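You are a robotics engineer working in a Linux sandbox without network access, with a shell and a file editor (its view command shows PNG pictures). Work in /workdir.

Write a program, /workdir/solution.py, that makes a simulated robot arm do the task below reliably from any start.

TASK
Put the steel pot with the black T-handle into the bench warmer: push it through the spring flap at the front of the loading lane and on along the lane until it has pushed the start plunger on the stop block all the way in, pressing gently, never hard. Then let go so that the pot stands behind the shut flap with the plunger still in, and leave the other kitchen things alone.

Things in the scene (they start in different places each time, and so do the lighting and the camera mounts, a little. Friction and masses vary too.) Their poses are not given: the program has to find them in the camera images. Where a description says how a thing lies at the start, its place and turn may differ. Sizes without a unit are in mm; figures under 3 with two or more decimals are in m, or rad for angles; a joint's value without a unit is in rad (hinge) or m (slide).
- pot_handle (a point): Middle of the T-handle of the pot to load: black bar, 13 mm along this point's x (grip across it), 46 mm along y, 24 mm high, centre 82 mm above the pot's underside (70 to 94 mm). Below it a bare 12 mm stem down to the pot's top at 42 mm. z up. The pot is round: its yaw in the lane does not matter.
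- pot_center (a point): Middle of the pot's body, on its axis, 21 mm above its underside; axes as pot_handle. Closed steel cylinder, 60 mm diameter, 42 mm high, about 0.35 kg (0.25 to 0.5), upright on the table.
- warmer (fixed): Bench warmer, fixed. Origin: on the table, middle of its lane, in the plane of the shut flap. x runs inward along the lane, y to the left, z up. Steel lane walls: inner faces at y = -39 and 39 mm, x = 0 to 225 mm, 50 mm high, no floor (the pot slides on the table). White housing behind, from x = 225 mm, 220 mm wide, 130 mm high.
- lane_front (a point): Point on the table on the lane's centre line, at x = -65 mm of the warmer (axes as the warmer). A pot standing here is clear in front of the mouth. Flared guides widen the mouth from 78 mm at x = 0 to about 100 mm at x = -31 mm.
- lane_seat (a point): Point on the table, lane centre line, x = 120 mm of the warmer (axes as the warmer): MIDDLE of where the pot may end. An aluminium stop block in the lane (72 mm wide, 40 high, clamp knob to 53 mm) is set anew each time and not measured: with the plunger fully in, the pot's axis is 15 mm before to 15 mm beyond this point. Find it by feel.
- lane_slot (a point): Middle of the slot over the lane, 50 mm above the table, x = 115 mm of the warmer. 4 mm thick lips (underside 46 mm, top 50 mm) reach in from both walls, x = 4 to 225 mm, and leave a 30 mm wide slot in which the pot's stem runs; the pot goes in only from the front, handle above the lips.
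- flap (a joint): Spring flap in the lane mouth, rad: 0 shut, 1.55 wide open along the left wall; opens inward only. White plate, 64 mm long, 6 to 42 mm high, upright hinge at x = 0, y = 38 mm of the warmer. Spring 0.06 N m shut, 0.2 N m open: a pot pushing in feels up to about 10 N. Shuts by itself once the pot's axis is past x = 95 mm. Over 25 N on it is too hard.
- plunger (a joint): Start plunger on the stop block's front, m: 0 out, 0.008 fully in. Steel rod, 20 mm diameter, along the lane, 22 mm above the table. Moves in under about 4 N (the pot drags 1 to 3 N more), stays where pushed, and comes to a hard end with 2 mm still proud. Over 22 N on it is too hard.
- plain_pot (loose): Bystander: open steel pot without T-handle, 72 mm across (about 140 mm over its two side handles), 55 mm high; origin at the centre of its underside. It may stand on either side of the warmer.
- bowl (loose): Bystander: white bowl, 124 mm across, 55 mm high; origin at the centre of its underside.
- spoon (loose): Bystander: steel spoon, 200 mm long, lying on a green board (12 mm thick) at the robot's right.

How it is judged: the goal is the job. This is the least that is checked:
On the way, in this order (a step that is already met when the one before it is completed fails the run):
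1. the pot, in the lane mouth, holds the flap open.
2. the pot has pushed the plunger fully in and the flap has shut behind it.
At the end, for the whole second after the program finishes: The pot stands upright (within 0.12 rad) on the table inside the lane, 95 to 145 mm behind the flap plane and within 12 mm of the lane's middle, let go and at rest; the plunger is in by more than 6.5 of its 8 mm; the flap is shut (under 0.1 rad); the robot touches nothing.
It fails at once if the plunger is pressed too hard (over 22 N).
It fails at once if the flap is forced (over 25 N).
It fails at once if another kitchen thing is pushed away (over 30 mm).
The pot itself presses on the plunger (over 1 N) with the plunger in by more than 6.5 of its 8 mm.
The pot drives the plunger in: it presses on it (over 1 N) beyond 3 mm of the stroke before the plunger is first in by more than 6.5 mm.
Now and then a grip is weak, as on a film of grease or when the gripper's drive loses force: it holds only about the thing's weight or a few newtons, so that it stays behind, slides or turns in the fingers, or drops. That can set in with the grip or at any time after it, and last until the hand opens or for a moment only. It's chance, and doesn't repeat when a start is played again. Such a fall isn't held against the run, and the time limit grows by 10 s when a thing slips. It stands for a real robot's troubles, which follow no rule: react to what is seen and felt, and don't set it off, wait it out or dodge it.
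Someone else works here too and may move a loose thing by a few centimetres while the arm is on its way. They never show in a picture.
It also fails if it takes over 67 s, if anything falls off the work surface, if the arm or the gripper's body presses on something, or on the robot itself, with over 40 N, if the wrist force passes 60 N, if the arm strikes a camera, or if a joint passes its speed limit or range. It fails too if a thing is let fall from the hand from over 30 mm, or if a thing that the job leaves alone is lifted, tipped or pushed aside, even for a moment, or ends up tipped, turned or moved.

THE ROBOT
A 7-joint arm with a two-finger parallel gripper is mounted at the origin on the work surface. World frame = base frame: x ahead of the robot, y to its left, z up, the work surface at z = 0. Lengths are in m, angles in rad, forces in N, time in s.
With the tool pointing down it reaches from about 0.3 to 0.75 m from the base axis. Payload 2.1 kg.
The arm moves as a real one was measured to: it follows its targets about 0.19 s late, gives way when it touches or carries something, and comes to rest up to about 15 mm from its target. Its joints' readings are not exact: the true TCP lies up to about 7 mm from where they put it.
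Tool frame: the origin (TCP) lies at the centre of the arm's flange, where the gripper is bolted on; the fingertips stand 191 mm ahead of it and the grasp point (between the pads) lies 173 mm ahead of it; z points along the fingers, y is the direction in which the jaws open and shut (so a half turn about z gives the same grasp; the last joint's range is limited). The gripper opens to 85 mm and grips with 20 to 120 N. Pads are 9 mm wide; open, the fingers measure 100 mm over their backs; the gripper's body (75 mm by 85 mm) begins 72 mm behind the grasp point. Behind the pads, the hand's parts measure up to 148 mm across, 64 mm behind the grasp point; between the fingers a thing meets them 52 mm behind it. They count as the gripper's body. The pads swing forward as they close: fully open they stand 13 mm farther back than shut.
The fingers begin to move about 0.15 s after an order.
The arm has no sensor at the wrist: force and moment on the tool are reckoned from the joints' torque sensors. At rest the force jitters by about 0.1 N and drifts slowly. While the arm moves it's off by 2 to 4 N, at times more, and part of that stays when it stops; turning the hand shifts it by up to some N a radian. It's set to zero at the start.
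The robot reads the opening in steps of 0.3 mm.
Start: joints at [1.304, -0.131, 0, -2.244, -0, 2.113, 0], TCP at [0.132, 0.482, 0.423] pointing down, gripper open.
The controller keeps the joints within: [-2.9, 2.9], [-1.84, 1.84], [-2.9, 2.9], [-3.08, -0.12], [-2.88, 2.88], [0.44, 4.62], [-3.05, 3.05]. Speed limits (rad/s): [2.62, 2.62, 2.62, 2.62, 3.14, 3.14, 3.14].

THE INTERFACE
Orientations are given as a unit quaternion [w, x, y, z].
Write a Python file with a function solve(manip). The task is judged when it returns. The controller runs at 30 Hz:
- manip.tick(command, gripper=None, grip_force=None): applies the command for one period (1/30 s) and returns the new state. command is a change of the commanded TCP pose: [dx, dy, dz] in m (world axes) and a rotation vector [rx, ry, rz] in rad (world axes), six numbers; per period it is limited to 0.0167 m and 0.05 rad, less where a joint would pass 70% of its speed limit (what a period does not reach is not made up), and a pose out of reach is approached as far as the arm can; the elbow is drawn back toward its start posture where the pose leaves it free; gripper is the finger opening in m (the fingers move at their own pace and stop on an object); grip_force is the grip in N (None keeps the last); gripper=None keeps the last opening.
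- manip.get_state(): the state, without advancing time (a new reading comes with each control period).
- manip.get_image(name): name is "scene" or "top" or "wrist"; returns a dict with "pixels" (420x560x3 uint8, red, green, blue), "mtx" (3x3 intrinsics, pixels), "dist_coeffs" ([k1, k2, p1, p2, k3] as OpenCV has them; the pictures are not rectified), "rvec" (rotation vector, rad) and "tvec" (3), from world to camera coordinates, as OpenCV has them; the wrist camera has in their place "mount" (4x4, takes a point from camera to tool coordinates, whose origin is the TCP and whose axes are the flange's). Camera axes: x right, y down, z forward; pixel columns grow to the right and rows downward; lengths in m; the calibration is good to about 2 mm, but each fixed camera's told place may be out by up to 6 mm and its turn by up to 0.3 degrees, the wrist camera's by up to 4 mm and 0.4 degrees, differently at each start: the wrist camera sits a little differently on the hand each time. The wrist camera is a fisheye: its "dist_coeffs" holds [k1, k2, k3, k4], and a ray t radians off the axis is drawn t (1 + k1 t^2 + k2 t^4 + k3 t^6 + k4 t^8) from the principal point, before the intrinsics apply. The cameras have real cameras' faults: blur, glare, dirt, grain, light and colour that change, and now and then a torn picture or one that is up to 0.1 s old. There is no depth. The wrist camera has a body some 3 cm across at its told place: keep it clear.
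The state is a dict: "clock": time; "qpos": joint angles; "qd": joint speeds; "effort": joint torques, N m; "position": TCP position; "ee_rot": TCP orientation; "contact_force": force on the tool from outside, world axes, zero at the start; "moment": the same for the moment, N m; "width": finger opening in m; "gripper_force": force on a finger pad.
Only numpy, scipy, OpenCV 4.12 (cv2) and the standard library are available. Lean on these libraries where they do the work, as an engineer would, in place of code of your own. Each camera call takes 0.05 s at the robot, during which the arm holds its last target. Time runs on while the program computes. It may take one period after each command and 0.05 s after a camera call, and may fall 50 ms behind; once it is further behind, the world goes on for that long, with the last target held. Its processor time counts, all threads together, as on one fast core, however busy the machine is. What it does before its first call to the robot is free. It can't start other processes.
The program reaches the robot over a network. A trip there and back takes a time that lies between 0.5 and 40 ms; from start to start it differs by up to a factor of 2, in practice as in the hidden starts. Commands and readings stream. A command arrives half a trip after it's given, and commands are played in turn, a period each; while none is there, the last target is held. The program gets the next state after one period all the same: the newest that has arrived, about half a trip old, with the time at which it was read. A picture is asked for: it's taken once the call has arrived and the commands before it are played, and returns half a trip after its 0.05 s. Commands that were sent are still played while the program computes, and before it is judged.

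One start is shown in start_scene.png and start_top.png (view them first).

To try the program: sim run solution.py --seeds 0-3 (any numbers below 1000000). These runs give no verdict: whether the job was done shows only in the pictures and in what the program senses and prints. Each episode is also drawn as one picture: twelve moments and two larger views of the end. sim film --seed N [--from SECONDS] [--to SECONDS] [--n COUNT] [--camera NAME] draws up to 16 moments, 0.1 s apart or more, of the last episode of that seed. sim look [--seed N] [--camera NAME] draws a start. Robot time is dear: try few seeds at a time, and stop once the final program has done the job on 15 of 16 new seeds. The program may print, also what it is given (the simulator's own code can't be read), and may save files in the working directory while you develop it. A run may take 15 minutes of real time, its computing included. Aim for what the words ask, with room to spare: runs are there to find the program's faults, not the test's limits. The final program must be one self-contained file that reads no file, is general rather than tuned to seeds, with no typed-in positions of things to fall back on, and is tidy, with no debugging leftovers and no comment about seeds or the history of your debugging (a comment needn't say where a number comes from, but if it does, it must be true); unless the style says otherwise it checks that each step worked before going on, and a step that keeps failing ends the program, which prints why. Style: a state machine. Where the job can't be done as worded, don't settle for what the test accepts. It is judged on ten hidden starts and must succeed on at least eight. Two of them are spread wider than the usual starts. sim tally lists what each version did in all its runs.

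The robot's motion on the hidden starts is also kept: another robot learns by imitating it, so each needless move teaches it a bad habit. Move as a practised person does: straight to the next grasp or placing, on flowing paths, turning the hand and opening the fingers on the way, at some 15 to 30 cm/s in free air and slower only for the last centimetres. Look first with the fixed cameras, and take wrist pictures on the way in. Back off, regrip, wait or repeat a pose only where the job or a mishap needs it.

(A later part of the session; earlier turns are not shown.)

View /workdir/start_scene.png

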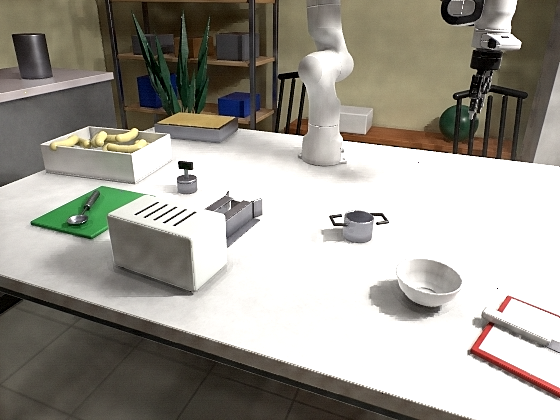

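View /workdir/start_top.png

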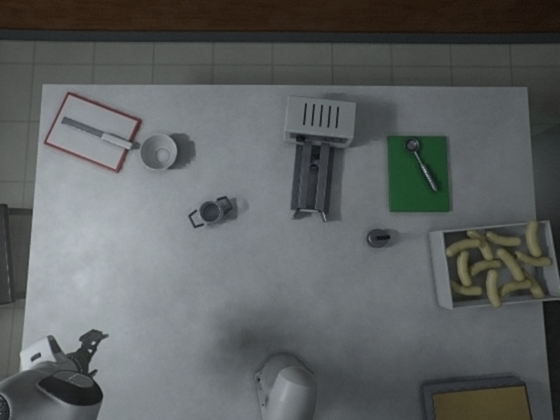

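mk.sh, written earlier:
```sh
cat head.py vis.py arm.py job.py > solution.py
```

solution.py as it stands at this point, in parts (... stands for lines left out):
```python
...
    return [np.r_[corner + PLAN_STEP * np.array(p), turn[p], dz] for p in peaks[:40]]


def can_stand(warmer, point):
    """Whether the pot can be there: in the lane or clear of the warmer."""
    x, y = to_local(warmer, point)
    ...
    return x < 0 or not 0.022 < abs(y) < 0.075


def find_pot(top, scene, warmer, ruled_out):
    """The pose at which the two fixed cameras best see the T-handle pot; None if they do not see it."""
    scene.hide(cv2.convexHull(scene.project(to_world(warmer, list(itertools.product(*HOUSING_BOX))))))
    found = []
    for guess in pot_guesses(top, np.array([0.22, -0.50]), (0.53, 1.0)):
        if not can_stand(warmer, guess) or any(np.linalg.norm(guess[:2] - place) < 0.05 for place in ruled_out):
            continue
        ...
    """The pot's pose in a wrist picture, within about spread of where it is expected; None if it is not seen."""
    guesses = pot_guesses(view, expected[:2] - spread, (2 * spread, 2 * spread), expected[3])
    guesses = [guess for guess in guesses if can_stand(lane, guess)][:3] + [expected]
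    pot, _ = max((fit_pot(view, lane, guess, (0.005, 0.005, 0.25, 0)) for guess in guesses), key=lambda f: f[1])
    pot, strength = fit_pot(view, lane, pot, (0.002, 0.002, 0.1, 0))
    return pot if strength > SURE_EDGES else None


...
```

```bash
cd /workdir; python3 - <<'E'
def R(a,b):
    global s
    assert a in s,a
    s=s.replace(a,b)
s=open('vis.py').read()
a=s.index("def can_stand");b=s.index("def find_pot")
s=s[:a]+'''def plausible(warmer, pot):
    """Whether the pot is clear of the warmer, or in its lane with the handle not to be confused with the slot."""
    x, y = to_local(warmer, pot)
    if x > LANE_LENGTH - 0.06:
        return abs(y) > 0.13
    return x < 0 or abs(y) > 0.075 or (abs(y) < 0.022 and abs(wrap(pot[2] - warmer[2], np.pi)) < 1.1)


'''+s[b:]
R("can_stand(","plausible(")
R('''    pot, _ = max((fit_pot(view, lane, guess, (0.005, 0.005, 0.25, 0)) for guess in guesses), key=lambda f: f[1])
''','''    fits = [fit_pot(view, lane, guess, (0.005, 0.005, 0.25, 0)) for guess in guesses]
    pot, _ = max(fits, key=lambda f: f[1] * plausible(lane, f[0]))
''')
R("return pot if strength > SURE_EDGES else None","return pot if strength > SURE_EDGES and plausible(lane, pot) else None")
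open('vis.py','w').write(s)
E
sh mk.sh; python3 v18.py; cat solution.py | sed -n 1,420p
```

```bash
cd /workdir; sleep 2; sed -n '421,$p' solution.py; awk 'length>120' solution.py
```

View /workdir/m.png

```text
222 0.020131945610046387 0.02928924560546875 21
{'reach': array([0.357, 0.422, 0.502]), 'grip': array([0.427, 0.453, 0.528]), 'rise': array([0.544, 0.544, 0.552]), 'verify': array([0.413, 0.452, 0.559]), 'let_go': array([0.361, 0.404, 0.537])}
data/s14.pkl [0.458 0.335 1.789 0.   ] [0.459 0.333 2.141 0.   ]
data/s7.pkl [0.518 0.35  0.289 0.   ] [0.519 0.35  0.492 0.   ]
"""Load the T-handle pot into the bench warmer.

The fixed cameras find the warmer and the pot; the wrist camera refines both on the way in. The pot is carried low
to the lane's mouth, slid through the flap and pressed on the plunger by feel. Job holds the state machine.
"""
import collections
import functools
import itertools

import cv2
import numpy as np
from scipy.interpolate import BSpline
from scipy.spatial.transform import Rotation

cv2.setNumThreads(1)

# Geometry (m). A planar pose is [x, y, yaw, dz]; dz is the table's apparent height.
POT_RADIUS, POT_HEIGHT, STEM_RADIUS = 0.030, 0.042, 0.006
SEAM_BOTTOM, SEAM_TOP = 0.032, 0.036
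BAR_HALF = (0.0065, 0.023)
BAR_BOTTOM, BAR_MIDDLE, BAR_TOP = 0.070, 0.082, 0.094
LANE_LENGTH, LIP_TOP, SLOT_HALF, WALL_OUT, FOOT_OUT = 0.225, 0.050, 0.015, 0.043, 0.065
GUIDE_TIP = (-0.031, 0.054)
HOUSING_TOP, VENT_X, VENT_PITCH, VENT_HALF = 0.130, 0.285, 0.025, (0.035, 0.003)
HOUSING_BOX = ((LANE_LENGTH, 0.345), (-0.11, 0.11), (0, HOUSING_TOP))
PLAIN_RADIUS, PLAIN_REACH, BOWL_RADIUS, RIM_HEIGHT = 0.036, 0.070, 0.062, 0.055
GRASP_AHEAD = 0.173


def rot2(a):
    return np.array([[np.cos(a), -np.sin(a)], [np.sin(a), np.cos(a)]])


def wrap(a, period=2 * np.pi):
    return (a + period / 2) % period - period / 2


def to_world(pose, pts):
    out = np.array(pts, float)
    out[..., :2] = out[..., :2] @ rot2(pose[2]).T + pose[:2]
    out[..., 2] += pose[3]
    return out


def to_local(pose, point):
    return (point[..., :2] - pose[:2]) @ rot2(pose[2])


# ---------------------------------------------------------------- vision

PLAN_STEP = 0.003  # cell of a picture laid on a level plane
SURE_EDGES = 0.35  # mean edge strength above which a wrist fit is believed


class View:
    """A picture with its camera model. A wrist picture needs the TCP pose and the finger opening."""

    def __init__(self, image, position=None, axes=None, width=None):
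        self.K = np.asarray(image["mtx"], float)
        self.dist = np.asarray(image["dist_coeffs"], float)
        grey = image["pixels"].astype(np.float32) @ np.full(3, 1 / 3, np.float32)
        self.log = np.log(cv2.GaussianBlur(grey, (0, 0), 0.7) + 10)
        self.clear = np.ones(grey.shape, np.uint8)
        if "mount" in image:
            mount = np.asarray(image["mount"], float)
            self.lens = cv2.fisheye
            self.R = (axes @ mount[:3, :3]).T
            self.centre = position + axes @ mount[:3, 3]
            for side in (-1, 1):
                self.hide(self.project(position + (hand_outline(width) * [1, side, 1]) @ axes.T))
        else:
            self.lens = cv2
            self.R = cv2.Rodrigues(np.asarray(image["rvec"], float))[0]
            self.centre = -self.R.T @ np.ravel(image["tvec"])

    def hide(self, outline):
        cv2.fillPoly(self.clear, [outline.round().astype(np.int32)], 0)

    def project(self, pts):
        cam = ((np.reshape(pts, (-1, 3)) - self.centre) @ self.R.T)[:, None]
        uv = self.lens.projectPoints(cam, np.zeros(3), np.zeros(3), self.K, self.dist)[0]
        return uv.reshape(np.shape(pts)[:-1] + (2,)).astype(np.float32)

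    def sample(self, uv):
        """Log brightness at the pixels, and whether each is in the picture and not hidden."""
        uv = np.asarray(uv, np.float32)
        return (cv2.remap(self.log, uv, None, cv2.INTER_LINEAR, borderMode=cv2.BORDER_REPLICATE),
                cv2.remap(self.clear, uv, None, cv2.INTER_NEAREST) > 0)

    def plan(self, corner, size, z):
        """The picture laid on the plane at height z, rows along x and columns along y."""
        k = 8
        i, j = np.meshgrid(*(np.arange(-1, round(s / PLAN_STEP / k) + 1) for s in size), indexing="ij")
        xy = corner + (np.dstack([i, j]) * k + (k - 1) / 2) * PLAN_STEP
        uv = self.project(np.dstack([xy, np.full(i.shape, z)]))
        return self.sample(cv2.resize(uv, None, fx=k, fy=k)[k:-k, k:-k])


def hand_outline(width):
    """Outline, in tool coordinates, of what one half of the hand hides from the wrist camera."""
    h, tip = width / 2, 0.187 - 0.008 * (width / 0.085) ** 2
    return np.array([(-0.008, h - 0.003, tip), (-0.008, h + 0.011, tip), (-0.008, h + 0.018, tip - 0.030),
                     (-0.015, h + 0.012, 0.128), (-0.015, h + 0.031, 0.125), (-0.015, 0.068, 0.080),
                     (-0.015, 0.068, 0.055), (-0.015, 0.0, 0.055), (-0.030, 0.0, 0.078),
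                     (-0.030, max(h - 0.024, 0.003), 0.078), (0.005, max(h - 0.004, 0.005), 0.140)])


def edge(a, b, polarity=0, spacing=0.004):
    """Samples [point, direction, polarity] of an edge; polarity 1: brighter to its left, seen from above."""
    a, b = np.array(a, float), np.array(b, float)
    length = np.linalg.norm(b - a)
    n = max(round(length / spacing), 2)
    pts = a + np.outer((np.arange(n) + 0.5) / n, b - a)
    return np.column_stack([pts, np.tile(np.r_[(b - a) / length, polarity], (n, 1))])


def handle_edges(eye):
    """The dark T-handle's silhouette as seen from eye, in the pot's frame."""
    half = np.r_[BAR_HALF, BAR_TOP - BAR_MIDDLE] - 0.0005  # its edges are rounded
    box = np.array(list(itertools.product((-1, 1), repeat=3))) * half + [0, 0, BAR_MIDDLE]
    on_table = (box[:, :2] - eye[:2]) * (eye[2] / (eye[2] - box[:, 2:]))
    order = cv2.convexHull(on_table.astype(np.float32), clockwise=True, returnPoints=False).ravel()
    edges = [edge(box[i], box[j], 1, 0.003 if abs(i - j) == 2 else 0.0015) for i, j in zip(order, np.roll(order, -1))]
    if abs(eye[1]) > 2 * half[1]:  # the near end face shows, and with it its upper edge
        y = np.sign(eye[1]) * half[1]
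        edges.append(edge((-half[0], y, BAR_TOP - 0.001), (half[0], y, BAR_TOP - 0.001), 0, 0.0015))
    return np.vstack(edges)


def pot_edges(eye):
    """The handle, the dark seam round the body and the body's outline as seen from eye."""
    a = np.arange(48) * np.pi / 24
    out = np.column_stack([np.cos(a), np.sin(a)])
    facing = out @ eye[:2] - POT_RADIUS

    def ring(z, polarity, where):
        return np.column_stack([POT_RADIUS * out, z + 0 * a, out[:, 1], -out[:, 0], 0 * a, polarity + 0 * a])[where]

    body = np.vstack([ring(SEAM_BOTTOM, 1, facing > -0.03), ring(SEAM_TOP, -1, facing > 0.02),
                      ring(POT_HEIGHT - 0.002, 0, facing <= -0.03), ring(0.002, 0, facing > 0.02)])
    at_bar = eye + (body[:, :3] - eye) * (eye[2] - BAR_MIDDLE) / (eye[2] - body[:, 2:3])
    in_sight = (np.abs(at_bar[:, :2]) > np.add(BAR_HALF, 0.005)).any(axis=1)
    return np.vstack([handle_edges(eye), body[in_sight]])


def pot_side_edges(eye):
    """The pot as seen from low down, with the sides of its stem and body."""
    left = np.array([-eye[1], eye[0]]) / np.linalg.norm(eye[:2])
    sides = [edge((*s * radius * left, low), (*s * radius * left, high), -s, 0.002) for s in (-1, 1)
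             for radius, low, high in ((STEM_RADIUS, POT_HEIGHT + 0.006, BAR_BOTTOM), (POT_RADIUS, 0.004, POT_HEIGHT))]
    return np.vstack([pot_edges(eye), *sides])


def pot_edges_by_lane(lane, pot, eye):
    """The pot's edges without those that the lane's walls and lips hide."""
    edges = pot_edges(eye)
    at_lips = eye + (edges[:, :3] - eye) * (eye[2] - LIP_TOP) / (eye[2] - edges[:, 2:3])
    x, y = to_local(lane, to_world(pot, at_lips)).T
    return edges[(edges[:, 2] > LIP_TOP) | (x < 0) | (np.abs(y) < SLOT_HALF - 0.003) | (np.abs(y) > WALL_OUT)]


def lane_edges(eye):
    """The lane's lips and feet in the warmer's frame, and for the top camera the housing's vents too."""
    edges, from_high = [], eye[2] > 0.6
    for s in (-1, 1):
        slot_z = LIP_TOP - (0.004 if s * eye[1] < SLOT_HALF else 0)
        edges += [edge((0.006, s * SLOT_HALF, slot_z), (0.14, s * SLOT_HALF, slot_z), s),
                  edge((0.006, s * WALL_OUT, LIP_TOP), (0.20, s * WALL_OUT, LIP_TOP), 0, 0.008),
                  edge((0.004, s * SLOT_HALF, LIP_TOP), (0.004, s * 0.039, LIP_TOP), 0, 0.002)]
        if s * eye[1] > -0.02 or from_high:
            edges += [edge((0.005, s * FOOT_OUT, 0.002), (0.20, s * FOOT_OUT, 0.002), s, 0.008),
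                      edge((0.0, s * 0.046, 0.002), (0.0, s * FOOT_OUT, 0.002), s, 0.002)]
    if from_high:
        for i, s in itertools.product(range(-2, 3), (-1, 1)):
            y, x = i * VENT_PITCH, VENT_X + s * VENT_HALF[0]
            edges += [edge((VENT_X - 0.03, y + s * VENT_HALF[1], HOUSING_TOP),
                           (VENT_X + 0.03, y + s * VENT_HALF[1], HOUSING_TOP), s, 0.008),
                      edge((x, y - 0.001, HOUSING_TOP), (x, y + 0.001, HOUSING_TOP), -s)]
    return np.vstack(edges)


def fit_edges(view, model, pose, reach, cells=(7, 7, 5, 3)):
    """Find, within reach of pose, where the model's edges best meet the picture's.

    A grid search is followed by least squares. Returns the pose and the mean edge strength (0 to 1)."""
    pose, reach = np.array(pose, float), np.array(reach, float)
    edges = model(np.r_[to_local(pose, view.centre), view.centre[2] - pose[3]])
    pts, direction, polarity = edges[:, :3], edges[:, 3:6], edges[:, 6:]
    # The fourth unknown moves the model along the line of sight, which keeps it apart from x and y.
    sight = view.centre - to_world(pose, pts.mean(axis=0))
    moves = np.diag(reach)
    moves[3, :2] = reach[3] * sight[:2] / sight[2]

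    def profiles(scale):
        """Edge strength across each sample, its offsets in pixels, and pixels per unit of each move."""
        uv = view.project(np.array([to_world(pose, pts), to_world(pose, pts + 0.001 * direction)]
                                   + [to_world(pose + 0.1 * move, pts) for move in moves]))
        normal = (uv[1] - uv[0])[:, ::-1] * [1, -1]
        normal /= np.linalg.norm(normal, axis=1, keepdims=True) + 1e-9
        jacobian = ((uv[2:] - uv[0]) * normal).sum(axis=2) / 0.1
        half = int(min(scale * np.abs(jacobian).sum(axis=0).max(), 80)) + 5
        across = np.arange(-half, half + 0.1, 0.5)
        value, clear = view.sample(uv[0][:, None] + across[:, None] * normal[:, None])
        slope = (value[:, 2:] - value[:, :-2]) * (clear[:, 2:] & clear[:, :-2])
        slope = np.where(polarity == 0, np.abs(slope), np.maximum(slope * polarity, 0))
        return (slope / (slope + 0.12)).astype(np.float32), across[1:-1], jacobian, clear[:, 2 * half].sum()

    strength, across, jacobian, _ = profiles(1)
    grid = np.stack(np.meshgrid(*(np.linspace(-1, 1, n) if r else [0] for n, r in zip(cells, reach))), -1)
    grid = grid.reshape(-1, 4)
    cell = np.median((np.abs(jacobian) * 2 / (np.array(cells)[:, None] - 1)).max(axis=0))
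    widened = cv2.dilate(strength, np.ones((1, 2 * round(cell) + 1)))
    column = (2 * (grid @ jacobian - across[0])).astype(np.float32)
    row = np.broadcast_to(np.arange(len(pts), dtype=np.float32), column.shape)
    pose += grid[cv2.remap(widened, column, row, cv2.INTER_LINEAR).sum(axis=1).argmax()] @ moves

    strength, across, jacobian, seen = profiles(0.5)
    step = np.zeros(4)
    for window in np.geomspace(max(cell, 2.0), 1.0, 8):
        near = strength * np.exp(-0.5 * ((across - (step @ jacobian)[:, None]) / window) ** 2)
        weighted = jacobian * near.max(axis=1) ** 2
        step = np.linalg.solve(weighted @ jacobian.T + np.eye(4), weighted @ across[near.argmax(axis=1)])
    return pose + step @ moves, near.max(axis=1).sum() / max(seen, 0.4 * len(pts))


@functools.cache
def box_kernel(boxes, yaw, radius):
    """Kernel that averages over boxes ((centre, half size), ...) turned by yaw."""
    n = int(radius / PLAN_STEP)
    g = np.arange(-n, n + 1) * PLAN_STEP
    local = np.dstack(np.meshgrid(g, g, indexing="ij")) @ rot2(yaw)
    k = sum(np.clip((half - np.abs(local - c)) / PLAN_STEP + 0.5, 0, 1).prod(axis=2) for c, half in boxes)
    return (k / k.sum()).astype(np.float32)


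def dark_lines(plan):
    return np.minimum(cv2.morphologyEx(plan, cv2.MORPH_BLACKHAT, np.ones((5, 5))), 0.5)


def find_warmer(top):
    """The warmer's pose from its five dark vents, refined on the lane's edges; None if it is not seen."""
    corner = np.array([0.45, -0.50])
    plan, _ = top.plan(corner, (0.6, 1.0), HOUSING_TOP)
    lines = dark_lines(plan)
    vents = tuple(((0, i * VENT_PITCH), VENT_HALF) for i in range(-2, 3))
    found = []
    for yaw in np.linspace(-0.7, 0.7, 21):
        kernel = box_kernel(vents, yaw, 0.085) - box_kernel((((0, 0), (0.045, 0.07)),), yaw, 0.085)
        _, score, _, (j, i) = cv2.minMaxLoc(cv2.filter2D(lines, -1, kernel))
        found.append((score, corner + PLAN_STEP * np.array([i, j]), yaw))
    score, centre, yaw = max(found, key=lambda f: f[0])
    if score < 0.12:
        return None
    fits = [fit_edges(top, lane_edges, np.r_[centre - rot2(a) @ [VENT_X, 0], a, 0], (0.006, 0.004, 0.015, 0))
            for a in yaw + np.linspace(-0.05, 0.05, 5)]
    return max(fits, key=lambda f: f[1])[0]


def rim_score(plan, clear, radius):
    """For each cell of a plan, how well a circle of this radius shows round it."""
    slope = cv2.Sobel(plan, -1, 0, 1) + 1j * cv2.Sobel(plan, -1, 1, 0)
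    slope = clear * (slope / (np.abs(slope) + 0.2)) ** 2  # doubled angles: either polarity of an edge counts
    n = int(radius / PLAN_STEP) + 3
    g = np.arange(-n, n + 1) * PLAN_STEP
    offset = g[:, None] + 1j * g + 1e-9
    ring = np.exp(-0.5 * ((np.abs(offset) - radius) / 0.002) ** 2)
    kernel = (offset / np.abs(offset)) ** 2 * ring / ring.sum()
    return cv2.filter2D(slope.real, -1, kernel.real) + cv2.filter2D(slope.imag, -1, kernel.imag)


def pot_guesses(view, corner, size, dz=0.0):
    """Poses with a dark bar at the handle's height and a circle at the lid's, best first."""
    yaws = np.arange(12) * np.pi / 12
    plan, clear = view.plan(corner, size, BAR_MIDDLE + 0.004 + dz)
    plan[~clear] = np.median(plan[clear]) if clear.any() else 0
    contrasts = []
    for yaw in yaws:
        bar = box_kernel((((0, 0), (0.005, 0.021)),), yaw, 0.03)
        sides = [box_kernel((((x, 0), (0.003, 0.018)),), yaw, 0.03) for x in (-0.016, 0.016)]
        contrasts.append(np.minimum(*(cv2.filter2D(plan, -1, side - bar) for side in sides)))
    score = np.minimum(np.max(contrasts, axis=0), 0.8) + 2 * rim_score(*view.plan(corner, size, SEAM_TOP + dz), POT_RADIUS)
    turn = yaws[np.argmax(contrasts, axis=0)]
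    peaks = sorted(map(tuple, np.argwhere(score == cv2.dilate(score, np.ones((9, 9))))), key=lambda p: -score[p])
    return [np.r_[corner + PLAN_STEP * np.array(p), turn[p], dz] for p in peaks[:40]]


def plausible(warmer, pot):
    """Whether the pot is clear of the warmer, or in its lane with the handle not to be confused with the slot."""
    x, y = to_local(warmer, pot)
    if x > LANE_LENGTH - 0.06:
        return abs(y) > 0.13
    return x < 0 or abs(y) > 0.075 or (abs(y) < 0.022 and abs(wrap(pot[2] - warmer[2], np.pi)) < 1.1)


def find_pot(top, scene, warmer, ruled_out):
    """The pose at which the two fixed cameras best see the T-handle pot; None if they do not see it."""
    scene.hide(cv2.convexHull(scene.project(to_world(warmer, list(itertools.product(*HOUSING_BOX))))))
    found = []
    for guess in pot_guesses(top, np.array([0.22, -0.50]), (0.53, 1.0)):
        if not plausible(warmer, guess) or any(np.linalg.norm(guess[:2] - place) < 0.05 for place in ruled_out):
            continue
        pot, above = fit_edges(top, pot_edges, guess, (0.008, 0.008, 0.25, 0), (7, 7, 3, 3))
        if above > 0.22:
            _, beside = fit_edges(scene, pot_side_edges, pot, (0.016, 0.016, 0.1, 0), (9, 9, 3, 3))
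            in_sight = scene.sample(scene.project(to_world(pot, [[(0, 0, BAR_BOTTOM)]])))[1].all()
            found.append((0.4 * above + 0.6 * beside if in_sight else above - 0.07, pot))
    score, pot = max(found, key=lambda f: f[0], default=(0, None))
    return pot if score > 0.33 else None


def find_bystanders(top, warmer, pot):
    """The plain pot and the bowl, found by their rims, as discs [x, y, radius] in the warmer's frame."""
    corner = np.array([0.15, -0.50])
    plan, clear = top.plan(corner, (0.67, 1.0), RIM_HEIGHT)
    cells = corner + PLAN_STEP * np.dstack(np.indices(plan.shape))
    x, y = np.moveaxis(to_local(warmer, cells), 2, 0)
    free = (np.linalg.norm(cells - pot[:2], axis=2) > 0.05) & ((x < -0.03) | (np.abs(y) > 0.08))
    plain, bowl = (cells.reshape(-1, 2)[np.argmax(free * rim_score(plan, clear, radius))]
                   for radius in (PLAIN_RADIUS, BOWL_RADIUS))
    # The plain pot's side handles lie along the main axis of the thin dark lines round it.
    around = (cells - plain) @ [1, 1j]
    lines = dark_lines(plan) ** 2 * (np.abs(np.abs(around) - PLAIN_REACH + 0.008) < 0.017)
    handle = (PLAIN_REACH - 0.02) * rot2(np.angle(np.sum(lines * around ** 2)) / 2)[:, 0]
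    discs = [(plain, PLAIN_RADIUS), (plain + handle, 0.028), (plain - handle, 0.028), (bowl, BOWL_RADIUS)]
    return np.array([np.r_[to_local(warmer, centre), radius] for centre, radius in discs])


def fit_pot(view, lane, guess, reach, cells=(7, 7, 7, 3)):
    return fit_edges(view, functools.partial(pot_edges_by_lane, lane, guess), guess, reach, cells)


def sight_pot(view, lane, expected, spread):
    """The pot's pose in a wrist picture, within about spread of where it is expected; None if it is not seen."""
    guesses = pot_guesses(view, expected[:2] - spread, (2 * spread, 2 * spread), expected[3])
    guesses = [guess for guess in guesses if plausible(lane, guess)][:3] + [expected]
    fits = [fit_pot(view, lane, guess, (0.005, 0.005, 0.25, 0)) for guess in guesses]
    pot, _ = max(fits, key=lambda f: f[1] * plausible(lane, f[0]))
    pot, strength = fit_pot(view, lane, pot, (0.002, 0.002, 0.1, 0))
    return pot if strength > SURE_EDGES and plausible(lane, pot) else None


# ---------------------------------------------------------------- motion

DT = 1 / 30
LAG = 0.21  # s from a command to the reading that shows it
UP = np.array([0, 0, 1.0, 0])
FREE, BOUND = np.eye(3), np.zeros((3, 3))
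GRIP_FORCE = 100.0


def hand_rotation(yaw):
    return Rotation.from_euler("xz", [np.pi, yaw])


def limited(v, most):
    return v * min(1.0, most / max(np.linalg.norm(v), 1e-12))


class Arm:
    """Steers the grasp point and the yaw of the down-pointing hand, [x, y, z, yaw], and trims out the arm's sag."""

    def __init__(self, manip):
        self.manip = manip
        self.states = collections.deque(maxlen=30)
        self.read(manip.get_state())
        self.sent_position, self.sent_rotation = np.array(self.state["position"]), self.rotation
        axes = self.rotation.as_matrix()
        self.aim = np.r_[self.point, np.arctan2(axes[1, 0], axes[0, 0])]
        self.eased = self.aim.copy()
        self.aims = collections.deque([np.r_[self.clock, self.aim]], maxlen=30)
        self.trim, self.turn_trim, self.error = np.zeros(3), np.zeros(3), np.zeros(3)
        self.opening = None
        self.load_sag, self.lift = 0.0, 0.0

    def read(self, state):
        self.state, self.clock, self.width = state, state["clock"], state["width"]
        self.rotation = Rotation.from_quat(np.roll(state["ee_rot"], -1))
        self.point = state["position"] + self.rotation.apply([0, 0, GRASP_AHEAD])
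        self.states.append(state)

    def force(self, readings=4):
        return np.mean([s["contact_force"] for s in list(self.states)[-readings:]], axis=0)

    def step(self, target, trimmed=FREE):
        """One period toward target. trimmed projects onto the directions in which the hand is free to move."""
        self.eased += 0.4 * (target - self.eased)
        self.aim += 0.4 * (self.eased - self.aim)
        aims = np.array(self.aims)
        due, later = (np.array([np.interp(self.clock - lag, aims[:, 0], a) for a in aims.T[1:]])
                      for lag in (LAG, LAG - 0.1))
        velocity = (later - due) / 0.1
        self.error = due[:3] - self.point
        # An error along a fast move is mostly timing, and is not trimmed.
        error = self.error - velocity[:3] * (velocity[:3] @ self.error) / (velocity[:3] @ velocity[:3] + 0.08 ** 2)
        turn_error = (hand_rotation(due[3]) * self.rotation.inv()).as_rotvec()
        turn_error[2] /= 1 + (velocity[3] / 0.2) ** 2
        self.trim = np.clip(self.trim + 2.0 * DT * trimmed @ error, -0.025, 0.025)
        self.turn_trim = np.clip(self.turn_trim + 2.0 * DT * turn_error, -0.12, 0.12)

        rotation = Rotation.from_rotvec(self.turn_trim) * hand_rotation(self.aim[3])
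        self.lift += 0.2 * (self.load_sag - self.lift)
        position = self.aim[:3] + self.trim + [0, 0, self.lift] - rotation.apply([0, 0, GRASP_AHEAD])
        move = limited(position - self.sent_position, 0.016)
        turn = limited((rotation * self.sent_rotation.inv()).as_rotvec(), 0.048)
        self.sent_position = self.sent_position + move
        self.sent_rotation = Rotation.from_rotvec(turn) * self.sent_rotation
        self.read(self.manip.tick(np.r_[move, turn], self.opening, GRIP_FORCE))
        self.aims.append(np.r_[self.clock, self.aim])

    def halt(self):
        """Stop where the aim is now, and return it."""
        self.eased = self.aim.copy()
        return self.aim.copy()

    def picture(self, name):
        image = self.manip.get_image(name)
        self.read(self.manip.get_state())
        self.aims.append(np.r_[self.clock, self.aim])
        return image
```

```text
    def wrist_view(self):
        """A wrist picture, with the grasp point and the tool's axes at the moment it was taken."""
        image = self.picture("wrist")
        before, after = self.states[-2], self.states[-1]
        share = np.clip(1 - 0.05 / max(after["clock"] - before["clock"], 1e-3), 0, 1)
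        position = before["position"] + share * (after["position"] - before["position"])
        turns = Rotation.from_quat(np.roll([before["ee_rot"], after["ee_rot"]], -1, axis=1))
        axes = turns.mean([1 - share, share]).as_matrix()
        return View(image, position, axes, self.width), position + GRASP_AHEAD * axes[:, 2], axes


class Path:
    """A B-spline over [x, y, z, yaw] control points, run with bounded speed, turn rate and acceleration."""

    def __init__(self, points, speed, last_speed, end_speed=0.0):
        k = min(3, len(points) - 1)
        knots = np.r_[np.zeros(k), np.linspace(0, 1, len(points) - k + 1), np.ones(k)]
        self.points = BSpline(knots, np.array(points), k)(np.linspace(0, 1, 200))
        steps = np.diff(self.points, axis=0)
        ds = np.linalg.norm(steps * [1, 1, 1, 0.02], axis=1) + 1e-9
        self.s = np.r_[0, np.cumsum(ds)]
        bend = np.linalg.norm(np.gradient(steps[:, :3] / ds[:, None], axis=0), axis=1) / ds
        self.limit = np.r_[np.min([np.sqrt(0.6 / (bend + 1e-6)), 1.2 * ds / (np.abs(steps[:, 3]) + 1e-9),
                                   np.interp(self.s[-1] - self.s[:-1], [0.02, 0.2], [last_speed, speed])], axis=0),
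                           end_speed]
        for i in reversed(range(len(ds))):
            self.limit[i] = min(self.limit[i], np.sqrt(self.limit[i + 1] ** 2 + 2 * 0.4 * ds[i]))
        self.left, self.speed = self.s[-1], 0.0

    def advance(self, go=True):
        limit = max(np.interp(self.s[-1] - self.left, self.s, self.limit), 0.01) if go else self.speed - 0.8 * DT
        self.speed = np.clip(limit, 0, self.speed + 0.6 * DT)
        self.left = max(self.left - self.speed * DT, 0.0)
        return np.array([np.interp(self.s[-1] - self.left, self.s, column) for column in self.points.T])


# ---------------------------------------------------------------- the job

OPEN = 0.060
GRASP_HEIGHT = BAR_MIDDLE + 0.003  # a little high, for the fingertips to clear the lips
CARRY_HEIGHT = 0.016  # low, so that a pot that slips lands upright
CLEAR_HEIGHT = 0.075  # over the lane and the bystanders, when there is no way round
ROOM, LEAST_ROOM = 0.022, 0.010  # wanted and least gap beside the carried pot
POT_WEIGHT, POT_SAG = 3.5, 0.008  # N, and how far the arm gives way under it
SET_DOWN_X, SLOW_X, SEATED_X, TOO_FAR_X = -0.060, 0.088, 0.098, 0.165  # the pot's axis along the lane
PRESS_FORCE = 8.5  # N over the sliding drag: about twice what moves the plunger
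JAM_FORCE = 16.0
MOST_MISHAPS, TIME_LIMIT = 6, 60.0


class Job:
    """The state machine. Each state is a method that returns the next state, or None at the end.

    look -> reach -> grip -> carry -> push -> press -> release -> verify
    After a mishap, let_go or stand_back lead back to reach."""

    def __init__(self, manip):
        self.arm = Arm(manip)
        self.home = self.arm.aim.copy()
        self.mishaps = 0
        self.lane = None  # the warmer's pose
        self.lane_from_top = None
        self.lane_sightings = []  # the wrist camera's corrections to lane_from_top: x, y, dz
        self.table_dz = 0.0
        self.bystanders = None
        self.ruled_out = []  # places where the wrist camera found no pot
        self.pot = None  # the pot's pose while it is not in the hand
        self.in_hand = None  # the pot's underside in tool axes, from the grasp point, as the wrist camera sees it
        self.eye = None  # the wrist camera, likewise
        self.in_hand_strength = 0.0
        self.grasp_z = self.grasp_width = self.grasp_trim = None
        self.no_load = np.zeros(3)  # force reading with nothing on the hand
        self.drive_x = self.sink = self.drag = 0.0
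        self.relaxed_trim = np.zeros(3)

    def run(self):
        state = self.look
        while state is not None:
            print(f"{self.arm.clock:5.1f} s  {state.__name__}")
            if state in (self.look, self.reach) and (self.mishaps > MOST_MISHAPS or self.arm.clock > TIME_LIMIT):
                print("Giving up: the step above keeps failing.")
                return
            state = state()

    def mishap(self, why, state):
        print(f"         {why}")
        self.mishaps += 1
        return state

    # -- geometry and sensing

    def lane_yaw(self, near):
        """The hand's yaw with the jaws along the lane, so that a pad, not friction, pushes the handle."""
        return near + wrap(self.lane[2] + np.pi / 2 - near, np.pi)

    def grasp_pose(self, near):
        return np.r_[self.pot[:2], GRASP_HEIGHT, near + wrap(self.pot[2] + np.pi / 2 - near, np.pi)]

    def lane_pose(self, x, y, height, yaw):
        """The hand's pose that puts the held pot at x, y of the lane and height over the table."""
        xy = self.lane[:2] + rot2(self.lane[2]) @ [x, y] - hand_rotation(yaw).apply(self.held)[:2]
        return np.r_[xy, self.grasp_z + height, yaw]

    @property
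    def held(self):
        """in_hand takes the table to be at height 0; this moves it along the line of sight to where the lane is."""
        sight = self.eye - self.in_hand
        return self.in_hand + sight * self.table_dz / (abs(sight[2]) - POT_HEIGHT)

    def held_pot(self):
        return self.arm.point + self.arm.rotation.apply(self.held)

    def held_x(self):
        return to_local(self.lane, self.held_pot())[0]

    def in_lane(self, point):
        x, y = to_local(self.lane, point)
        return x > SET_DOWN_X - 0.01 and abs(y) < 0.025

    def resistance(self):
        """Force against the hand along the lane."""
        return -(self.arm.force() - self.no_load)[:2] @ rot2(self.lane[2])[:, 0]

    def see_pot(self, spread):
        view, _, _ = self.arm.wrist_view()
        pot = sight_pot(view, self.lane, self.pot, spread)
        if pot is not None:
            self.pot = pot
        self.see_lane(view)
        return pot is not None

    def see_lane(self, view, lined_up=False):
        """Correct the lane's place from a wrist picture; its direction is kept from the top camera.

        A picture taken lined up in front of the mouth settles the sideways place by itself."""
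        lane, strength = fit_edges(view, lane_edges, self.lane_from_top, (0.024, 0.021, 0.015, 0.008), (19, 17, 3, 3))
        if strength < (SURE_EDGES if lined_up else SURE_EDGES + 0.05):
            return
        self.lane_sightings.append(np.r_[to_local(self.lane_from_top, lane), lane[3]])
        if lined_up:
            x, (_, y, self.table_dz) = np.median(self.lane_sightings[-3:], axis=0)[0], self.lane_sightings[-1]
        else:
            x, y, self.table_dz = np.median([np.zeros(3), *self.lane_sightings][-3:], axis=0)
        self.lane = np.r_[to_world(self.lane_from_top, (x, y, 0))[:2], self.lane_from_top[2:]]

    def see_in_hand(self, view, point, axes):
        """Where the pot is in the hand, and the strength of that fit."""
        foot = point + axes @ self.in_hand
        guess = np.r_[foot[:2], np.arctan2(axes[1, 1], axes[0, 1]), foot[2]]
        pot, strength = fit_pot(view, self.lane, guess, (0.007, 0.007, 0.03, 0), (11, 11, 3, 3))
        return (pot[[0, 1, 3]] - point) @ axes, strength

    def seen_slipping(self, picture):
        """Whether the pot has shifted in the fingers since the grip; a second picture has to agree."""
        def shifted(picture):
            now, strength = self.see_in_hand(*picture)
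            return abs(now[0] - self.in_hand[0]) > 0.0022 or strength < 0.6 * self.in_hand_strength

        return self.in_hand_strength > SURE_EDGES and shifted(picture) and shifted(self.arm.wrist_view())

    def felt_slipping(self, firm):
        """Whether the pads' force has fallen under the share firm of the grip, or the fingers have moved."""
        force = max(state["gripper_force"] for state in list(self.arm.states)[-3:])
        return force < firm * GRIP_FORCE or abs(self.arm.width - self.grasp_width) > 0.004

    # -- moves shared by states

    def travel(self, points, speed):
        path = Path(points, speed, 0.6 * speed)
        while path.left > 0:
            self.arm.step(path.advance())

    def slide(self, speed):
        """One period along the lane, slower against resistance, with the table bearing the pot's weight."""
        arm = self.arm
        self.drive_x += DT * min(speed, np.interp(self.resistance(), [7, 13], [0.08, 0.02]))
        rate = 0.002 * (arm.force()[2] - self.no_load[2])
        if arm.point[2] < self.grasp_z - 0.004:
            rate = max(rate, 0.005)
        self.sink = np.clip(self.sink + DT * rate, -0.020, 0.008)
        across = np.r_[rot2(self.lane[2])[:, 1], 0]
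        guided = self.held_x() > -0.015  # from here on the flap and the walls steer the pot
        yaw = np.clip(self.lane_yaw(arm.eased[3]), arm.eased[3] - 0.06, arm.eased[3] + 0.06)
        arm.step(self.lane_pose(self.drive_x, 0, self.sink, yaw), BOUND if guided else np.outer(across, across))

    def unload(self):
        """Take back what the arm has been wound up by, so that it does not spring when the fingers open."""
        arm = self.arm
        start, wound = arm.halt(), arm.turn_trim.copy()
        along = np.r_[rot2(self.lane[2])[:, 0], 0, 0]
        lead = max((start[:3] + arm.trim - arm.point) @ along[:3] - 0.002, 0)
        for share in np.minimum(np.arange(1, 15) / 10, 1):
            arm.turn_trim = wound + share * (self.relaxed_trim - wound)
            arm.step(start - share * lead * along, BOUND)

    def open_hand(self):
        arm = self.arm
        self.pot = np.r_[self.held_pot()[:2], arm.aim[3] + np.pi / 2, 0]
        arm.opening, arm.load_sag = OPEN, 0.0
        hold, deadline = arm.halt(), arm.clock + 1.5
        while arm.width < 0.025 and arm.clock < deadline:
            arm.step(hold, BOUND)
        return arm.width >= 0.025

    # -- states

    def look(self):
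        top, scene = View(self.arm.picture("top")), View(self.arm.picture("scene"))
        if self.lane is None:
            self.lane = self.lane_from_top = find_warmer(top)
        if self.lane is None:
            return self.mishap("the warmer is not in the top picture", self.look)
        self.pot = find_pot(top, scene, self.lane_from_top, self.ruled_out)
        if self.pot is None:
            self.ruled_out.clear()
            return self.mishap("no upright pot with a T-handle is in the pictures", self.look)
        self.bystanders = find_bystanders(top, self.lane_from_top, self.pot)
        return self.reach

    def reach(self):
        """Swing over the pot and down round its handle, steered by wrist pictures."""
        arm = self.arm
        start = arm.halt()
        planned = self.choose_grasp(start[3])
        path = Path(self.reach_points(start, planned), 0.30, 0.07)
        arm.opening = OPEN
        looked, seen, rest = -np.inf, -np.inf, arm.force(8)[2]
        deadline = arm.clock + 3.5 + path.left / 0.25
        while path.left > 0:
            if 0.02 < path.left < 0.14 and arm.clock > looked + 0.35:
                looked = arm.clock
                if self.see_pot(0.075):
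                    seen = looked
            goal = self.grasp_pose(planned[3])
            # The fingertips pass the handle's top only on a fresh sighting that the hand has caught up with.
            lined_up = arm.clock < seen + 0.8 and np.linalg.norm((arm.eased - arm.aim)[:2]) < 0.005
            arm.step(path.advance(lined_up or not 0.03 < path.left < 0.065) + goal - planned)
            if path.left > 0.05:
                rest = arm.force(8)[2]
            elif arm.force()[2] > rest + 6:
                return self.mishap("a finger landed on something", self.rise)
            if arm.clock > deadline:
                self.ruled_out.append(self.pot[:2])
                return self.mishap("the wrist camera does not find the pot", self.stand_back)
        return self.grip

    def choose_grasp(self, yaw):
        """Of the two grasps, the one with less turning that keeps the last joint in range here and in the lane."""
        bearing = np.arctan2(self.pot[1], self.pot[0])

        def cost(grasp):
            wrist = max(abs(grasp[3] - bearing), abs(self.lane_yaw(grasp[3])))
            return abs(grasp[3] - yaw) + 100 * max(wrist - 2.6, 0)

        return min((self.grasp_pose(yaw + k * np.pi) for k in (-1, 0, 1)), key=cost)

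    @staticmethod
    def reach_points(start, grasp):
        descent = [grasp + min(height, start[2] - grasp[2]) * UP for height in (0.08, 0.04, 0)]
        if np.linalg.norm(grasp[:2] - start[:2]) < 0.15:
            return [start, descent[0], *descent]
        middle = (start + grasp) / 2
        middle[:2] *= max(1, 0.42 / np.linalg.norm(middle[:2]))  # keep clear of the robot's base
        middle[2:] = start[2], 0.2 * start[3] + 0.8 * grasp[3]
        return [start, middle, grasp + 0.14 * UP, *descent]

    def grip(self):
        arm = self.arm
        self.see_pot(0.04)
        goal, rest, deadline = self.grasp_pose(arm.aim[3]), arm.force(8)[2], arm.clock + 1.5
        while np.linalg.norm(goal[:3] - arm.point) > 0.005 and arm.clock < deadline:
            arm.step(goal)
            if arm.force()[2] > rest + 6:
                return self.mishap("a finger landed on something", self.rise)
        arm.opening, deadline = 0.0, arm.clock + 1.2
        while (arm.width > 0.016 or arm.state["gripper_force"] < 0.8 * GRIP_FORCE) and arm.clock < deadline:
            if arm.width > 0.03:
                self.no_load = arm.force(8)
            arm.step(goal, FREE if arm.width > 0.03 else BOUND)
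        view, point, axes = arm.wrist_view()
        self.grasp_z, self.grasp_width, self.grasp_trim = arm.point[2], arm.width, arm.trim[2]
        self.relaxed_trim = arm.turn_trim.copy()
        self.in_hand, self.eye = (np.array([self.pot[[0, 1, 3]], view.centre]) - point) @ axes
        if not 0.006 < arm.width < 0.017 or self.felt_slipping(0.4):
            return self.mishap("the fingers have no firm hold of the handle", self.let_go)
        seen, self.in_hand_strength = self.see_in_hand(view, point, axes)
        if self.in_hand_strength > SURE_EDGES:
            self.in_hand = seen
        square = abs(self.lane_yaw(goal[3]) - goal[3]) < 0.25
        return self.push if self.in_lane(self.pot) and (square or self.held_x() > -0.04) else self.carry

    def carry(self):
        """Lift the pot a little, take it round the guide and land it in front of the mouth."""
        arm = self.arm
        start = arm.halt()
        yaw = self.lane_yaw(start[3])
        planned = self.lane_pose(SET_DOWN_X, 0, 0, yaw)
        path = self.carry_path(start, yaw)
        looked = arm.clock + 0.2
        while path.left > 0:
            arm.load_sag = POT_SAG * min(path.left / 0.04, 1)
            if arm.clock > looked + (0.35 if path.left < 0.07 else 0.55):
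                looked, picture = arm.clock, arm.wrist_view()
                if self.seen_slipping(picture):
                    return self.mishap("the pot has shifted in the fingers", self.let_go)
                self.see_lane(picture[0])
            if self.felt_slipping(0.85):
                return self.mishap("the handle slides between the pads", self.let_go)
            arm.step(path.advance() + self.lane_pose(SET_DOWN_X, 0, 0, yaw) - planned)
        self.no_load = arm.force(12) + [0, 0, POT_WEIGHT]
        return self.push

    def carry_path(self, start, yaw):
        """The least detour that keeps the pot clear of the lane and the bystanders, or else a path over them."""
        here = to_local(self.lane, self.held_pot())
        side = np.sign(here[1])
        wall = np.vstack([np.linspace(GUIDE_TIP, (0, WALL_OUT), 5), np.linspace((0, FOOT_OUT), (0.2, FOOT_OUT), 20)])
        discs = np.vstack([np.c_[wall * [1, side], np.zeros(len(wall))], self.bystanders])

        def pose(xy, height, turned):
            return self.lane_pose(*xy, height, start[3] + turned * (yaw - start[3]))

        end = np.array([SET_DOWN_X, 0])
        best, best_room = None, LEAST_ROOM
        for run_up, swing in itertools.product((0.04, 0.025, 0.012), np.arange(0, 0.16, 0.015)):
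            lined_up = end - [min(run_up, 0.4 * np.linalg.norm(here - end)), 0]
            via = 0.6 * lined_up + 0.4 * here + swing * np.array([-0.7, 0.7 * side])
            path = Path([start, start + CARRY_HEIGHT * UP, pose(0.6 * here + 0.4 * via, CARRY_HEIGHT, 0.3),
                         pose(via, CARRY_HEIGHT, 0.75), pose(lined_up, CARRY_HEIGHT, 1),
                         pose(0.6 * end + 0.4 * lined_up, 0.001, 1), pose(end, 0, 1)], 0.25, 0.07, 0.07)
            track = to_local(self.lane, path.points)
            gaps = np.linalg.norm(track[:, None] - discs[:, :2], axis=2) - discs[:, 2] - POT_RADIUS
            # A thing that is near an end of the path counts only if the path comes nearer still.
            room = gaps[gaps < np.minimum(gaps[0], gaps[-1]) - 0.002].min(initial=ROOM)
            if room > best_room:
                best, best_room = path, room
            if room >= ROOM:
                break
        heights = (0, 0.5 * CLEAR_HEIGHT, CLEAR_HEIGHT, CLEAR_HEIGHT)
        return best or Path([start + h * UP for h in heights] + [pose(end, h, 1) for h in heights[::-1]], 0.25, 0.05)

    def push(self):
        """Slide the pot through the flap and along the lane."""
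        arm = self.arm
        arm.load_sag = 0.0
        self.drive_x = to_local(self.lane, arm.eased[:3] + arm.rotation.apply(self.held))[0]
        self.sink = self.grasp_trim - arm.trim[2]
        self.relaxed_trim = arm.turn_trim.copy()
        checked, drags = False, [2.0]
        while (x := self.held_x()) < SLOW_X:
            if not checked and SET_DOWN_X < x < -0.035:
                checked, picture = True, arm.wrist_view()
                if self.seen_slipping(picture):
                    return self.mishap("the pot has shifted in the fingers", self.let_go)
                self.see_lane(picture[0], lined_up=True)
            if self.felt_slipping(0.4):
                return self.mishap("the grip has gone slack", self.let_go)
            if self.resistance() > JAM_FORCE or self.drive_x > x + 0.08:
                return self.mishap(f"the pot is stuck at {1000 * x:.0f} mm", self.back_off)
            if x > 0.05:
                drags.append(self.resistance())
            self.slide(np.interp(x, [SLOW_X - 0.035, SLOW_X - 0.005], [0.08, 0.03]))
        self.drag = np.clip(np.median(drags), 0, 4)
        self.relaxed_trim = arm.turn_trim.copy()
        return self.press

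    def press(self):
        """Creep on until the force climbs while the pot stands still: the plunger is at its end."""
        track = collections.deque([self.held_x()], maxlen=8)
        while True:
            self.slide(0.03)
            track.append(self.held_x())
            force = self.resistance() - self.drag
            if self.felt_slipping(0.4):
                return self.mishap("the grip has gone slack", self.let_go)
            if force > PRESS_FORCE + 3 or (force > PRESS_FORCE and track[-1] - track[0] < 0.0015):
                break
            if track[-1] > TOO_FAR_X or self.drive_x > track[-1] + 0.06:
                return self.mishap("no stop is felt in the lane", self.let_go)
        print(f"         hard stop at {1000 * track[-1]:.0f} mm, {force:.1f} N over the drag")
        return self.release

    def release(self):
        self.unload()
        if not self.open_hand():
            print("Giving up: the fingers do not open.")
            return None
        start = self.arm.halt()
        self.travel([start, start + 0.07 * UP], 0.2)
        for _ in range(8):
            self.arm.step(start + 0.07 * UP)
        return self.verify

    def verify(self):
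        """Check in a wrist picture that the pot stands in its seat, far enough in for the flap to shut."""
        for _ in range(3):
            view, _, _ = self.arm.wrist_view()
            lane, strength = fit_edges(view, lane_edges, self.lane, (0.012, 0.012, 0.015, 0.008), (11, 11, 3, 3))
            pot = sight_pot(view, lane, self.pot + [0, 0, 0, lane[3]], 0.04)
            if pot is None or strength < SURE_EDGES:
                continue
            x, y = to_local(lane, pot)
            if x < SEATED_X:
                self.pot = pot
                return self.mishap(f"the pot stands only {1000 * x:.0f} mm in", self.reach)
            print(f"Done: the pot stands {1000 * x:.0f} mm behind the flap, {1000 * y:+.0f} mm off the middle.")
            return None
        print("Ended unsure: the hard stop was felt, but the wrist camera does not find the pot in the lane.")
        return None

    def back_off(self):
        """Draw a pot that is stuck in the mouth out again."""
        self.unload()
        if self.held_x() < 0.03:
            start = self.arm.halt()
            self.travel([start, self.lane_pose(SET_DOWN_X - 0.005, 0, self.sink, start[3])], 0.08)
        return self.let_go

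    def let_go(self):
        """Stand the pot on the table, open the hand and find the pot again for a new grip."""
        arm = self.arm
        if self.in_lane(self.held_pot()) and self.resistance() > 3:
            self.unload()
        hold, deadline = arm.halt(), arm.clock + 1.0
        arm.load_sag = 0.0
        lowest = self.grasp_z + self.grasp_trim - arm.trim[2] - 0.002
        while (arm.width > 0.005 and arm.point[2] > self.grasp_z + 0.005 and arm.clock < deadline
               and arm.force()[2] < self.no_load[2] + 2):
            hold[2] = max(hold[2] - 0.04 * DT, lowest)
            arm.step(hold, BOUND)
        if not self.open_hand():
            print("Giving up: the fingers do not open.")
            return None
        hold = arm.halt()
        for _ in range(10):
            arm.step(hold, BOUND)
        if self.mishaps <= MOST_MISHAPS and self.see_pot(0.075):
            goal = self.grasp_pose(hold[3])
            along_bar, across_bar = (goal[:2] - arm.point[:2]) @ rot2(hold[3])
            if abs(across_bar) < 0.018 and abs(along_bar) < 0.03 and abs(goal[3] - hold[3]) < 0.4:
                self.travel([hold, goal], 0.08)
                return self.grip
        return self.rise

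    def rise(self):
        start = self.arm.halt()
        self.travel([start, np.r_[start[:2], GRASP_HEIGHT + 0.09, start[3]]], 0.2)
        self.see_pot(0.15)
        return self.reach

    def stand_back(self):
        """Clear the fixed cameras' view."""
        start = self.arm.halt()
        middle = (start + self.home) / 2
        middle[:2] *= max(1, 0.5 / np.linalg.norm(middle[:2]))
        middle[2] = self.home[2]
        self.travel([start, start + 0.1 * UP, middle, self.home], 0.3)
        return self.look


def solve(manip):
    Job(manip).run()
    score = np.minimum(np.max(contrasts, axis=0), 0.8) + 2 * rim_score(*view.plan(corner, size, SEAM_TOP + dz), POT_RADIUS)
```

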